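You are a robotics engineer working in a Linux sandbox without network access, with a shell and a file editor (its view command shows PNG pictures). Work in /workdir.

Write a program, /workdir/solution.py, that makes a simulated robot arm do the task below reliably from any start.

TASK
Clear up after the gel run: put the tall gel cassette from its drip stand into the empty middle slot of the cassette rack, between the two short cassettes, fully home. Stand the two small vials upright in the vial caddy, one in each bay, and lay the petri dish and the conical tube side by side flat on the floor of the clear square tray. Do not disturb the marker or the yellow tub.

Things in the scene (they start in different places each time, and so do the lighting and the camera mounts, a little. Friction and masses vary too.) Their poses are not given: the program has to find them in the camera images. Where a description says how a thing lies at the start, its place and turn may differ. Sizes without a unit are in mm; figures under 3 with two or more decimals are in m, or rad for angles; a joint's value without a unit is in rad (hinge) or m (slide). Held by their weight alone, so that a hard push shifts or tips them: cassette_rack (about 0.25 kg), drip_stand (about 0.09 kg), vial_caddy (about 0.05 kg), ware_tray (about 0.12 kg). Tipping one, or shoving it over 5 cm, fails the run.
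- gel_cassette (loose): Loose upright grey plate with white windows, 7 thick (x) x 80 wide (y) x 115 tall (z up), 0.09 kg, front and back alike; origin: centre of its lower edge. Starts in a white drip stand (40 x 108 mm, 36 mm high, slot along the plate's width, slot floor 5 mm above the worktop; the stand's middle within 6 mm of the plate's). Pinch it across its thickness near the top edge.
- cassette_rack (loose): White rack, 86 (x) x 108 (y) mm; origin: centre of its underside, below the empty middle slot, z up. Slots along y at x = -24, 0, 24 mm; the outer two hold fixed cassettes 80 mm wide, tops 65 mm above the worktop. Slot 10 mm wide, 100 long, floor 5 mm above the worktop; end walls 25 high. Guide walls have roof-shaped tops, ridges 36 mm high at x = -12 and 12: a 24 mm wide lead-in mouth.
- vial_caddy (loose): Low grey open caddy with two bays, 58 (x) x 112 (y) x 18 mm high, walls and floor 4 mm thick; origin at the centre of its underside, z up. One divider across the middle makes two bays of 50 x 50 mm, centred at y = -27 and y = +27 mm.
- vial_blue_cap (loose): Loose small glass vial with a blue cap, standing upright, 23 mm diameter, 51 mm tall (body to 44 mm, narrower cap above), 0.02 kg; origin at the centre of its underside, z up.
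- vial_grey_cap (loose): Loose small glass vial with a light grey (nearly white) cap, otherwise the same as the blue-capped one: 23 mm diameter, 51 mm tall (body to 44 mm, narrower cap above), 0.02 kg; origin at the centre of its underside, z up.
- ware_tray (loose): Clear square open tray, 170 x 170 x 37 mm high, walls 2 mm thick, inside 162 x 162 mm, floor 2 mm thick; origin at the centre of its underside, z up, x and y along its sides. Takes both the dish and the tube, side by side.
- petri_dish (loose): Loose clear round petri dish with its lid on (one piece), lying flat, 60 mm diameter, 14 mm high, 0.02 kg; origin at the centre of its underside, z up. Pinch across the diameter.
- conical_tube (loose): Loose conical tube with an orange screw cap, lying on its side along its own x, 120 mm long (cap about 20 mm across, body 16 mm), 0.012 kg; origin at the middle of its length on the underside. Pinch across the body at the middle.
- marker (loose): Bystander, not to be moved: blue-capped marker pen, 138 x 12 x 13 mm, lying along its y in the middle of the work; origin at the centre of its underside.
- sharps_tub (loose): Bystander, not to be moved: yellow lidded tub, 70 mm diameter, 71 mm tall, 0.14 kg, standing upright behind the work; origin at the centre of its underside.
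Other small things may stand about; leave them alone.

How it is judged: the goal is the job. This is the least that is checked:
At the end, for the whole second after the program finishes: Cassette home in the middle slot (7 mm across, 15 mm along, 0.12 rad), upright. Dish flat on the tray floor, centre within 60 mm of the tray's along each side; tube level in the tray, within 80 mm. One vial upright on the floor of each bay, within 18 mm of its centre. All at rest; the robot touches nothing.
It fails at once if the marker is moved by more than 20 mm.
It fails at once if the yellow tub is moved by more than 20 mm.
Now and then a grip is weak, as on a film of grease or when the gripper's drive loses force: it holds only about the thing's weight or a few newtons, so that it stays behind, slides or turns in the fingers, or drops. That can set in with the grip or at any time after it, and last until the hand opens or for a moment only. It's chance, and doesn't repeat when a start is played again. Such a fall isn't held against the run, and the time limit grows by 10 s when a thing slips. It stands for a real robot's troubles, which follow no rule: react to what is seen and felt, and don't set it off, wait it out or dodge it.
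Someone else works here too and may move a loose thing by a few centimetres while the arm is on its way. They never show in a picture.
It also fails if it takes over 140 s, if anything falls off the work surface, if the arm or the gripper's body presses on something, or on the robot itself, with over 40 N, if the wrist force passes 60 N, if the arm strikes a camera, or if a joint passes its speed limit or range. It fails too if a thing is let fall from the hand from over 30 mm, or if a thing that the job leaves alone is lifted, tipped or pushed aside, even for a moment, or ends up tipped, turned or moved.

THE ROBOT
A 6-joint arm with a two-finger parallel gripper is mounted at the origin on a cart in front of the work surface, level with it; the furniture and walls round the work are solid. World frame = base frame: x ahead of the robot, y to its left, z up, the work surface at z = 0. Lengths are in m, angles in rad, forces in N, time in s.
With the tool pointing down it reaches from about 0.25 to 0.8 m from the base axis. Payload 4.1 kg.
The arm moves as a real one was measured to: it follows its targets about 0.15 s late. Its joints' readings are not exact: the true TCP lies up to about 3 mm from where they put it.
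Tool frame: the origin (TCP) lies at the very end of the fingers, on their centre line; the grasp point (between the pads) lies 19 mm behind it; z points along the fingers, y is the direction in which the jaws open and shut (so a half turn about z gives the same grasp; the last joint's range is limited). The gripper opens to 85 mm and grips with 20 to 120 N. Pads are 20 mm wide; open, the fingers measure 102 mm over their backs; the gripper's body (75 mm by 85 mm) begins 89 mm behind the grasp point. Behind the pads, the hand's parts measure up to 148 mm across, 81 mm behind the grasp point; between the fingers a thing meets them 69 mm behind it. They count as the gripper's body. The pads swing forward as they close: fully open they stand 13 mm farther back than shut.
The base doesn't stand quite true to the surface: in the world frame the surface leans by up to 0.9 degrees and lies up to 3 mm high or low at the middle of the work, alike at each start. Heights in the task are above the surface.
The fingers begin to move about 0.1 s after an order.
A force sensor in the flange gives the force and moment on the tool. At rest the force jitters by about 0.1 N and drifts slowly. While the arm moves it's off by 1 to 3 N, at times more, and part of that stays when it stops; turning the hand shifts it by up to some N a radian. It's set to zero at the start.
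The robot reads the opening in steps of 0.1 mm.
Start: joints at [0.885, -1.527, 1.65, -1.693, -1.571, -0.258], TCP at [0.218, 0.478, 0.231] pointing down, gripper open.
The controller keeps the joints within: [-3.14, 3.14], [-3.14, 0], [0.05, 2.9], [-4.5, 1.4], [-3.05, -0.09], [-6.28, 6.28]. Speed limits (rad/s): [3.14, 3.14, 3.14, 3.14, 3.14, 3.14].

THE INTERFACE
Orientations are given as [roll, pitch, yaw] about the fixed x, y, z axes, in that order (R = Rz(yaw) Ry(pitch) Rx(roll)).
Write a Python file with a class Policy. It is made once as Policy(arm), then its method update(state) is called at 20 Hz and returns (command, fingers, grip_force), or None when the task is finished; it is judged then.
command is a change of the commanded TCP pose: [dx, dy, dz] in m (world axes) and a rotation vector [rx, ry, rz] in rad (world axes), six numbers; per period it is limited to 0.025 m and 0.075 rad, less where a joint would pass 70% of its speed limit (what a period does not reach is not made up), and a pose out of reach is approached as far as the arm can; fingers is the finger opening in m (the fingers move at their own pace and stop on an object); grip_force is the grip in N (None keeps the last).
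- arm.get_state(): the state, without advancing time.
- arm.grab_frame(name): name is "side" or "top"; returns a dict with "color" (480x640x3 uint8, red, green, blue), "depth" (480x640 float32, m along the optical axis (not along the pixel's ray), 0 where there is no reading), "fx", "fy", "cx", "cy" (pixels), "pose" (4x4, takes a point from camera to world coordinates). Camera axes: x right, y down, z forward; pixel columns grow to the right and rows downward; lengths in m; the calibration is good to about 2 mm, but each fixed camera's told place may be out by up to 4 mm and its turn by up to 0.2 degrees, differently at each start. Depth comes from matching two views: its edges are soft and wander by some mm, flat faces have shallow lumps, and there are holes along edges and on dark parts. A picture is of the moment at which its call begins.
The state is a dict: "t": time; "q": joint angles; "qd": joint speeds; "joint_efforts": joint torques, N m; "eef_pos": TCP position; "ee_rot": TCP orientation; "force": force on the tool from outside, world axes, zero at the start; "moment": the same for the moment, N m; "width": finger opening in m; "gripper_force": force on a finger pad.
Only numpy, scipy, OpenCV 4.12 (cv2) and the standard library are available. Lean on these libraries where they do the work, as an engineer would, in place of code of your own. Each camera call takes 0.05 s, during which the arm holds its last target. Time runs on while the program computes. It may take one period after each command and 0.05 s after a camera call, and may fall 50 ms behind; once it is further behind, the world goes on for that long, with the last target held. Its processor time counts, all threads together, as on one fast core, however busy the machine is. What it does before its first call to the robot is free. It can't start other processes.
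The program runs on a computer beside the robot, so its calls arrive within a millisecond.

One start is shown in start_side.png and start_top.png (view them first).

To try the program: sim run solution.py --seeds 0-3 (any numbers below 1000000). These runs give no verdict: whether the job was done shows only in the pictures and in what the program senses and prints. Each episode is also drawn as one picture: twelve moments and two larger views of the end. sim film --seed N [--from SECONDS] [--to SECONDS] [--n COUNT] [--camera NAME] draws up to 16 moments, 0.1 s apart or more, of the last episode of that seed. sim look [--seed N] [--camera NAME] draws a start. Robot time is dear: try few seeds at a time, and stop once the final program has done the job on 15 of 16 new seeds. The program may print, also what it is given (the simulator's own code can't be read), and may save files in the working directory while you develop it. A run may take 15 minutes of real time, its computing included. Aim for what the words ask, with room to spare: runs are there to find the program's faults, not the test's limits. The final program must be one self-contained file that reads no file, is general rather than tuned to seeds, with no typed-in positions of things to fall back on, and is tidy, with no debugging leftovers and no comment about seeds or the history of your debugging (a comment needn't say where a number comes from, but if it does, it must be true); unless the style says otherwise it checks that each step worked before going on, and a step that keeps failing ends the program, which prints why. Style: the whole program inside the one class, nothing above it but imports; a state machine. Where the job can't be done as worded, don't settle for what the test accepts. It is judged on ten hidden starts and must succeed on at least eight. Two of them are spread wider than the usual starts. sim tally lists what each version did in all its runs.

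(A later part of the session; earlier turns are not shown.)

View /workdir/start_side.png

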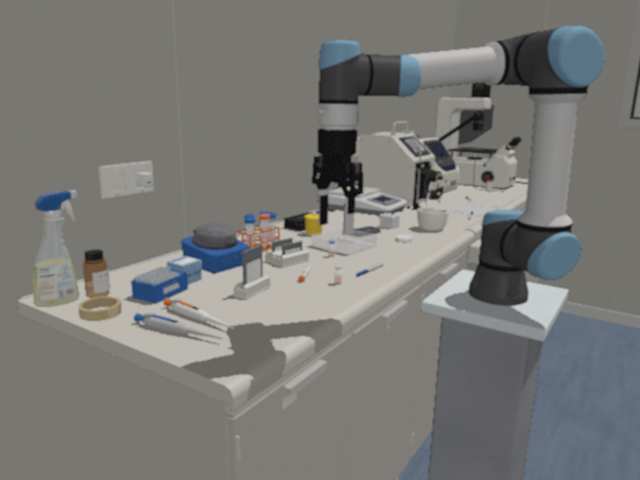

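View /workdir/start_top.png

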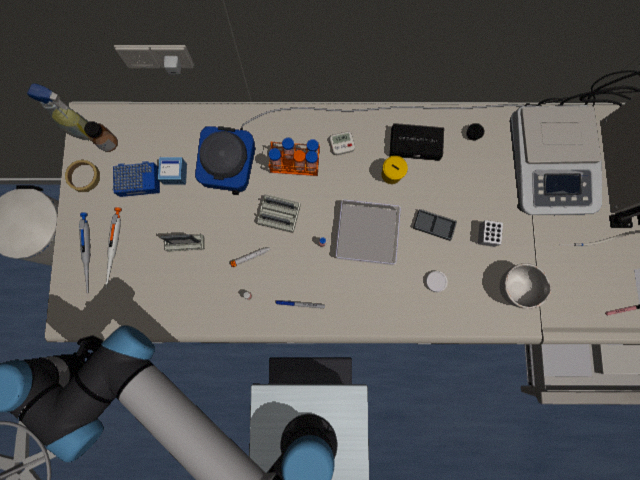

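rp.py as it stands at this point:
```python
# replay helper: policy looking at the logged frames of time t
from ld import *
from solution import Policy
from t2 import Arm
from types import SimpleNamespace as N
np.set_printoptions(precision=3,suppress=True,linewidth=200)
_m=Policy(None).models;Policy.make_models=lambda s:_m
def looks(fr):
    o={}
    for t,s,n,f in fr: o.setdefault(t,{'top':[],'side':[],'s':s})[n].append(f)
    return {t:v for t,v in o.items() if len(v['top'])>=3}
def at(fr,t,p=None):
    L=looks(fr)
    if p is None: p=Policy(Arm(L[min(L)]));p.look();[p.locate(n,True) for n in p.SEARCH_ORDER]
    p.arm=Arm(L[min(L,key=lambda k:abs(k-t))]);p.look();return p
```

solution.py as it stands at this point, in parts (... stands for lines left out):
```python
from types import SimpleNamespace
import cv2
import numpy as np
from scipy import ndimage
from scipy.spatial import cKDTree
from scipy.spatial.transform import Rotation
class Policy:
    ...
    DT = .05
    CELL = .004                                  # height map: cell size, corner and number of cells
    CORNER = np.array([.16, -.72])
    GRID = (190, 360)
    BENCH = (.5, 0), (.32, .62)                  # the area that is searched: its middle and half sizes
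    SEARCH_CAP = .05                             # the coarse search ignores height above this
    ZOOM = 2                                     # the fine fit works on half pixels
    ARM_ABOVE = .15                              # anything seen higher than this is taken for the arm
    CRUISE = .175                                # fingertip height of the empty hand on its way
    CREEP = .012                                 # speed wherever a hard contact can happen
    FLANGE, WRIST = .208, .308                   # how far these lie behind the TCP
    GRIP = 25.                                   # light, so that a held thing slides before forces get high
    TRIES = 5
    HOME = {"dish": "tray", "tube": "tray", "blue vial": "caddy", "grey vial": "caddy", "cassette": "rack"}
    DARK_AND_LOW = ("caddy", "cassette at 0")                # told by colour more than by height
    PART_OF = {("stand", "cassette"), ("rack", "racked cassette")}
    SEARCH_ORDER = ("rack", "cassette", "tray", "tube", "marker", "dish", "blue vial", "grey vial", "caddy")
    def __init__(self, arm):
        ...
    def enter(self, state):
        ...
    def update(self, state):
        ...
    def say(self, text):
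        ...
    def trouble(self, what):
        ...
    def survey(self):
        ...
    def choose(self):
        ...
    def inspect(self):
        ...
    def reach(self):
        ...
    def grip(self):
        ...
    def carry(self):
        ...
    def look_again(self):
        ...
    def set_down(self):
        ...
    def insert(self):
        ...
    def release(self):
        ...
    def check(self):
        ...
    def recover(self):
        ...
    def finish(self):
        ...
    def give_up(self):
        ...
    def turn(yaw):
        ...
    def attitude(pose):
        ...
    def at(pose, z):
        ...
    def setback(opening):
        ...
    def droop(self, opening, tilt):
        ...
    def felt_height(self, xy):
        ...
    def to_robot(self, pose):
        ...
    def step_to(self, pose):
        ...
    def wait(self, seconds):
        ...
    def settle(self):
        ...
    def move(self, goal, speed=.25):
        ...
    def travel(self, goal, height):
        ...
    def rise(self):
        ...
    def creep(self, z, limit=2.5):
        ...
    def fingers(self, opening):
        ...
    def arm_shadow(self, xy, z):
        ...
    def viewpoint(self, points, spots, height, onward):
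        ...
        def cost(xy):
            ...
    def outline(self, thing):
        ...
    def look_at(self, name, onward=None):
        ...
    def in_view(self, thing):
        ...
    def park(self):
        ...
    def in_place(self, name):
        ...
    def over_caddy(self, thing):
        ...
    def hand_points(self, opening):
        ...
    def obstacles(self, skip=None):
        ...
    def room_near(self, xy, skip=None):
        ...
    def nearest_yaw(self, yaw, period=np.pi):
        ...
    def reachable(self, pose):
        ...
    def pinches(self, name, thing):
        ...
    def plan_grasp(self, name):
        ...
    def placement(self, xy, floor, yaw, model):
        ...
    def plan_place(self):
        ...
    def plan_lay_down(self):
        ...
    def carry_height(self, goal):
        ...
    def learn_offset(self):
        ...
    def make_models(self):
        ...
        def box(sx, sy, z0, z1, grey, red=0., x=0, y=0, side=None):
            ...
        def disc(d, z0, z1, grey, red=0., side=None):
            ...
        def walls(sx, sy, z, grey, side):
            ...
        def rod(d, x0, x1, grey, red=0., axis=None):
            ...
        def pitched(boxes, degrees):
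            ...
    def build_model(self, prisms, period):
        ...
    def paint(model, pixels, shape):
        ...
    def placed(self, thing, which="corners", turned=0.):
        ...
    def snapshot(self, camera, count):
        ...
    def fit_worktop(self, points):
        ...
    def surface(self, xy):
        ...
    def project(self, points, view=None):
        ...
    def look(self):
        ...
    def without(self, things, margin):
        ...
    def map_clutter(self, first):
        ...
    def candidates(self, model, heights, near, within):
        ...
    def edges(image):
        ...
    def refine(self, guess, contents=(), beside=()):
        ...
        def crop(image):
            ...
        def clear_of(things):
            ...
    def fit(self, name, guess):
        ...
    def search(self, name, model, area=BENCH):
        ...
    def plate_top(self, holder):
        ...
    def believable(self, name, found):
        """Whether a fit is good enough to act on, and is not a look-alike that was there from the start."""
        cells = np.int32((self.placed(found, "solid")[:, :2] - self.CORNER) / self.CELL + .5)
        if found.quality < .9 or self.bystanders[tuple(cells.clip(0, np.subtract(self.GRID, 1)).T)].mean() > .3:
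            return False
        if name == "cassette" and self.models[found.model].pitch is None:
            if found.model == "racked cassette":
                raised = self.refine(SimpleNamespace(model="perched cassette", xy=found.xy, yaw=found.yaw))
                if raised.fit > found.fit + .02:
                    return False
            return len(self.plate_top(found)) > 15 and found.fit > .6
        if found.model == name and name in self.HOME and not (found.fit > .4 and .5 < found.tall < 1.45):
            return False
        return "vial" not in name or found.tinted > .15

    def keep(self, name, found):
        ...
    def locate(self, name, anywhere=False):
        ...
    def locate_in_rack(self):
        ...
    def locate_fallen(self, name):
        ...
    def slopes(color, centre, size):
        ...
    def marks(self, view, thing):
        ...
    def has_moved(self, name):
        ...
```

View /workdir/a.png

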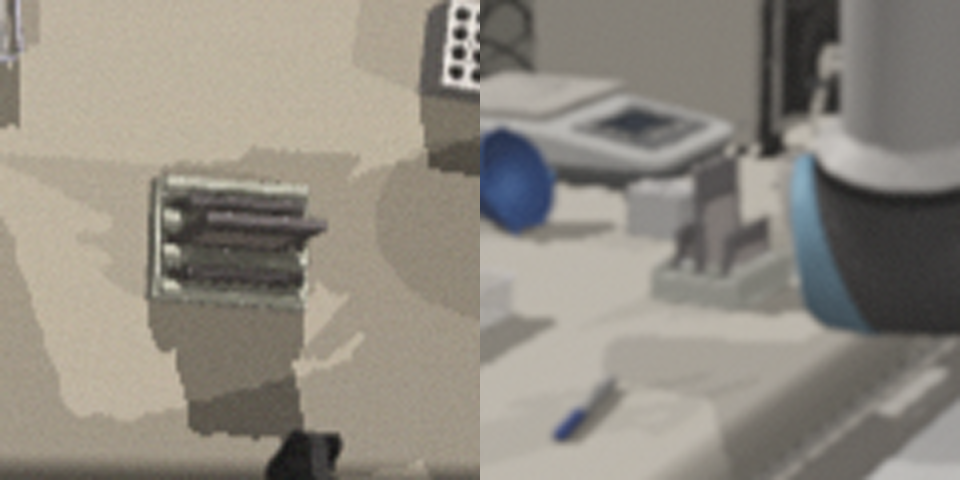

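```bash
cd /workdir && cat > an6.py <<'E'
from rp import *
import os
for tag in sorted(os.listdir('logs')):
    log,fr=load(tag)
    if not any(r[1]=='insert' for r in log) or log[-1][1]!='finish': continue
    i=max(k for k,r in enumerate(log) if r[1]=='insert');g=max(k for k,r in enumerate(log[:i]) if r[1]=='grip')
    L=looks(fr);ts=sorted(L);p=at(fr,0)
    a,b=log[g][3],log[i][3]
    print(tag,'pick z %.1f  left z %.1f  diff above surface %.1f'%(a[2]*1e3,b[2]*1e3,1e3*(b[2]-p.surface(b)-a[2]+p.surface(a))))
tag='0.333_1.354';log,fr=load(tag);L=looks(fr);ts=sorted(L);p=at(fr,0);r0=p.things['rack'];p=at(fr,ts[-1],p)
r=p.refine(N(model='racked cassette',xy=r0.xy,yaw=r0.yaw));T=[]
for c,v in(('top',p.view),('side',p.side)):
    cen=np.round(p.project(np.r_[r.xy,.06],v))+.5;Z=6;R=45
    im=cv2.resize(cv2.getRectSubPix(v.color,(2*R,2*R),tuple(cen)),None,fx=Z,fy=Z,interpolation=cv2.INTER_CUBIC)[...,::-1].clip(0,255).astype(np.uint8).copy()
    for z,col in((.12,(0,255,0)),(.14,(0,0,255))):
        q=np.array([np.r_[r.xy+p.turn(r.yaw)@(0,s*.04),z] for s in(-1,1)]);u=((p.project(q,v)-cen+R)*Z).astype(int)
        cv2.line(im,tuple(u[0]),tuple(u[1]),col,1)
    T.append(im)
sheet(T,2)
E
python3 an6.py
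```

View /workdir/a.png

```text
0.318_1.353 pick z 85.4  left z 84.7  diff above surface 2.4
0.321_1.355 pick z 83.9  left z 87.9  diff above surface 2.2
0.323_1.333 pick z 83.5  left z 93.7  diff above surface 5.4
0.326_1.349 pick z 88.3  left z 85.3  diff above surface 0.8
0.327_1.329 pick z 87.5  left z 84.9  diff above surface 2.4
0.331_1.351 pick z 85.2  left z 89.7  diff above surface 2.1
0.331_1.358 pick z 87.5  left z 91.4  diff above surface 6.7
0.333_1.354 pick z 84.8  left z 90.2  diff above surface 1.0
0.333_1.361 pick z 84.6  left z 90.5  diff above surface 3.0
0.334_1.358 pick z 86.9  left z 89.5  diff above surface 1.7
0.336_1.359 pick z 85.7  left z 90.2  diff above surface 2.6
0.338_1.367 pick z 84.9  left z 89.5  diff above surface 0.7
0.345_1.352 pick z 86.3  left z 85.8  diff above surface 0.8
0.349_1.346 pick z 84.8  left z 90.7  diff above surface 1.9
0.350_1.337 pick z 85.2  left z 88.1  diff above surface 2.0
0.350_1.364 pick z 85.5  left z 88.4  diff above surface 2.2
0.351_1.337 pick z 87.4  left z 89.9  diff above surface 1.4
0.352_1.332 pick z 84.1  left z 86.7  diff above surface 1.8
0.352_1.353 pick z -0.8  left z 90.9  diff above surface 89.9
0.352_1.354 pick z 88.8  left z 84.4  diff above surface 3.6
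0.353_1.328 pick z -2.0  left z 95.3  diff above surface 95.8
0.353_1.329 pick z 88.2  left z 85.6  diff above surface 1.0
0.354_1.364 pick z 85.2  left z 84.7  diff above surface 2.0
0.357_1.354 pick z 83.3  left z 88.4  diff above surface 0.9
```

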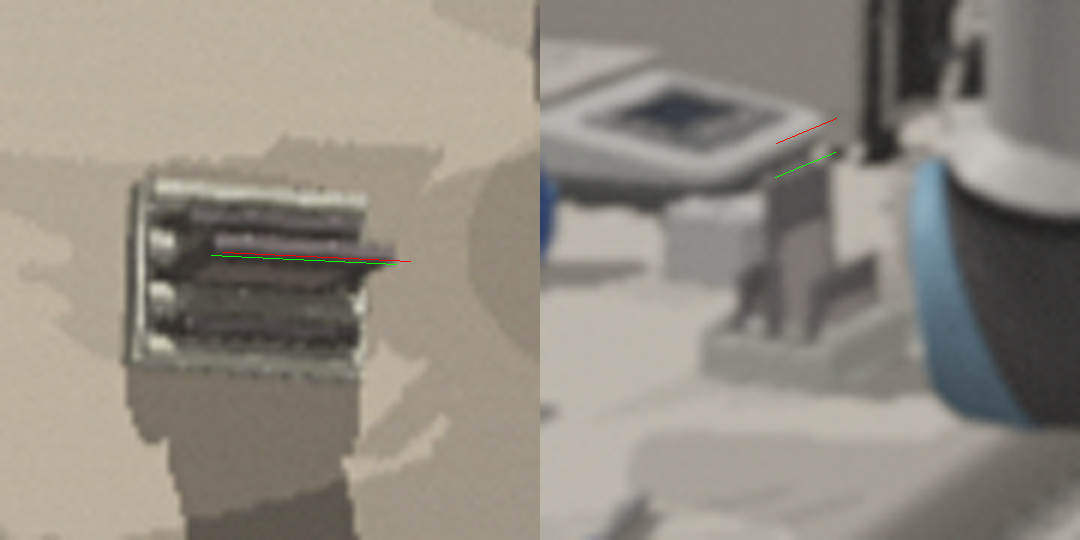

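```bash
cd /workdir && sed -i 's/if raised.fit > found.fit + .02:/if raised.fit > max(found.fit + .02, .85):/' solution.py && python3 an4.py | grep -c True; python3 an4.py | grep False; sim run solution.py --seeds 100-103
```

```text
24
seed 100: ran (77.76 s, 2.66 s of it while the program computed)
  peaks (forces smoothed over 0.04 s; joint_speed as a share of its limit): {'wrist_N': 28.52, 'joint_speed': 0.5}
  printed:
      15.5 s  dish: in place
      30.2 s  tube: in place
      44.5 s  blue vial: in place
      58.2 s  grey vial: in place
      76.5 s  done: everything is in place
seed 101: ran (86.38 s, 2.27 s of it while the program computed)
  peaks (forces smoothed over 0.04 s; joint_speed as a share of its limit): {'wrist_N': 22.59, 'joint_speed': 0.38}
  printed:
      18.4 s  dish: in place
      36.5 s  tube: in place
      50.7 s  blue vial: in place
      65.3 s  grey vial: in place
      85.1 s  done: everything is in place
seed 102: ran (83.53 s, 3.98 s of it while the program computed)
  peaks (forces smoothed over 0.04 s; joint_speed as a share of its limit): {'wrist_N': 22.93, 'joint_speed': 0.48}; upsets: ['cassette_rack was moved 26 mm at 17.7 s']
  printed:
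      18.2 s  dish: in place
      33.6 s  tube: in place
      48.4 s  blue vial: in place
      62.3 s  grey vial: in place
      82.2 s  done: everything is in place
seed 103: ran (88.28 s, 3.32 s of it while the program computed)
  peaks (forces smoothed over 0.04 s; joint_speed as a share of its limit): {'wrist_N': 27.62, 'joint_speed': 0.49}; upsets: ['cassette_rack was moved 18 mm at 3.5 s']
  printed:
      16.6 s  dish: in place
      31.9 s  tube: in place
      50.6 s  blue vial: in place
      68.8 s  grey vial: in place
      87.0 s  done: everything is in place
seed 100 drawn, picture: /workdir/pics/film_82_100.png
seed 101 drawn, picture: /workdir/pics/film_82_101.png
seed 102 drawn, picture: /workdir/pics/film_82_102.png
seed 103 drawn, picture: /workdir/pics/film_82_103.png
4 run
```

View /workdir/pics/film_82_100.png

```bash
cd /workdir && cat > mont.py <<'E'
import sys,glob,cv2,numpy as np
T=[cv2.putText(cv2.imread(sorted(glob.glob(f'pics/film_*_{s}.png'))[-1])[675:].copy(),s,(10,60),0,1,(0,0,255),2) for s in sys.argv[1:]]
cv2.imwrite('a.png',np.vstack(T))
E
python3 mont.py 101 102 103
```

View /workdir/a.png

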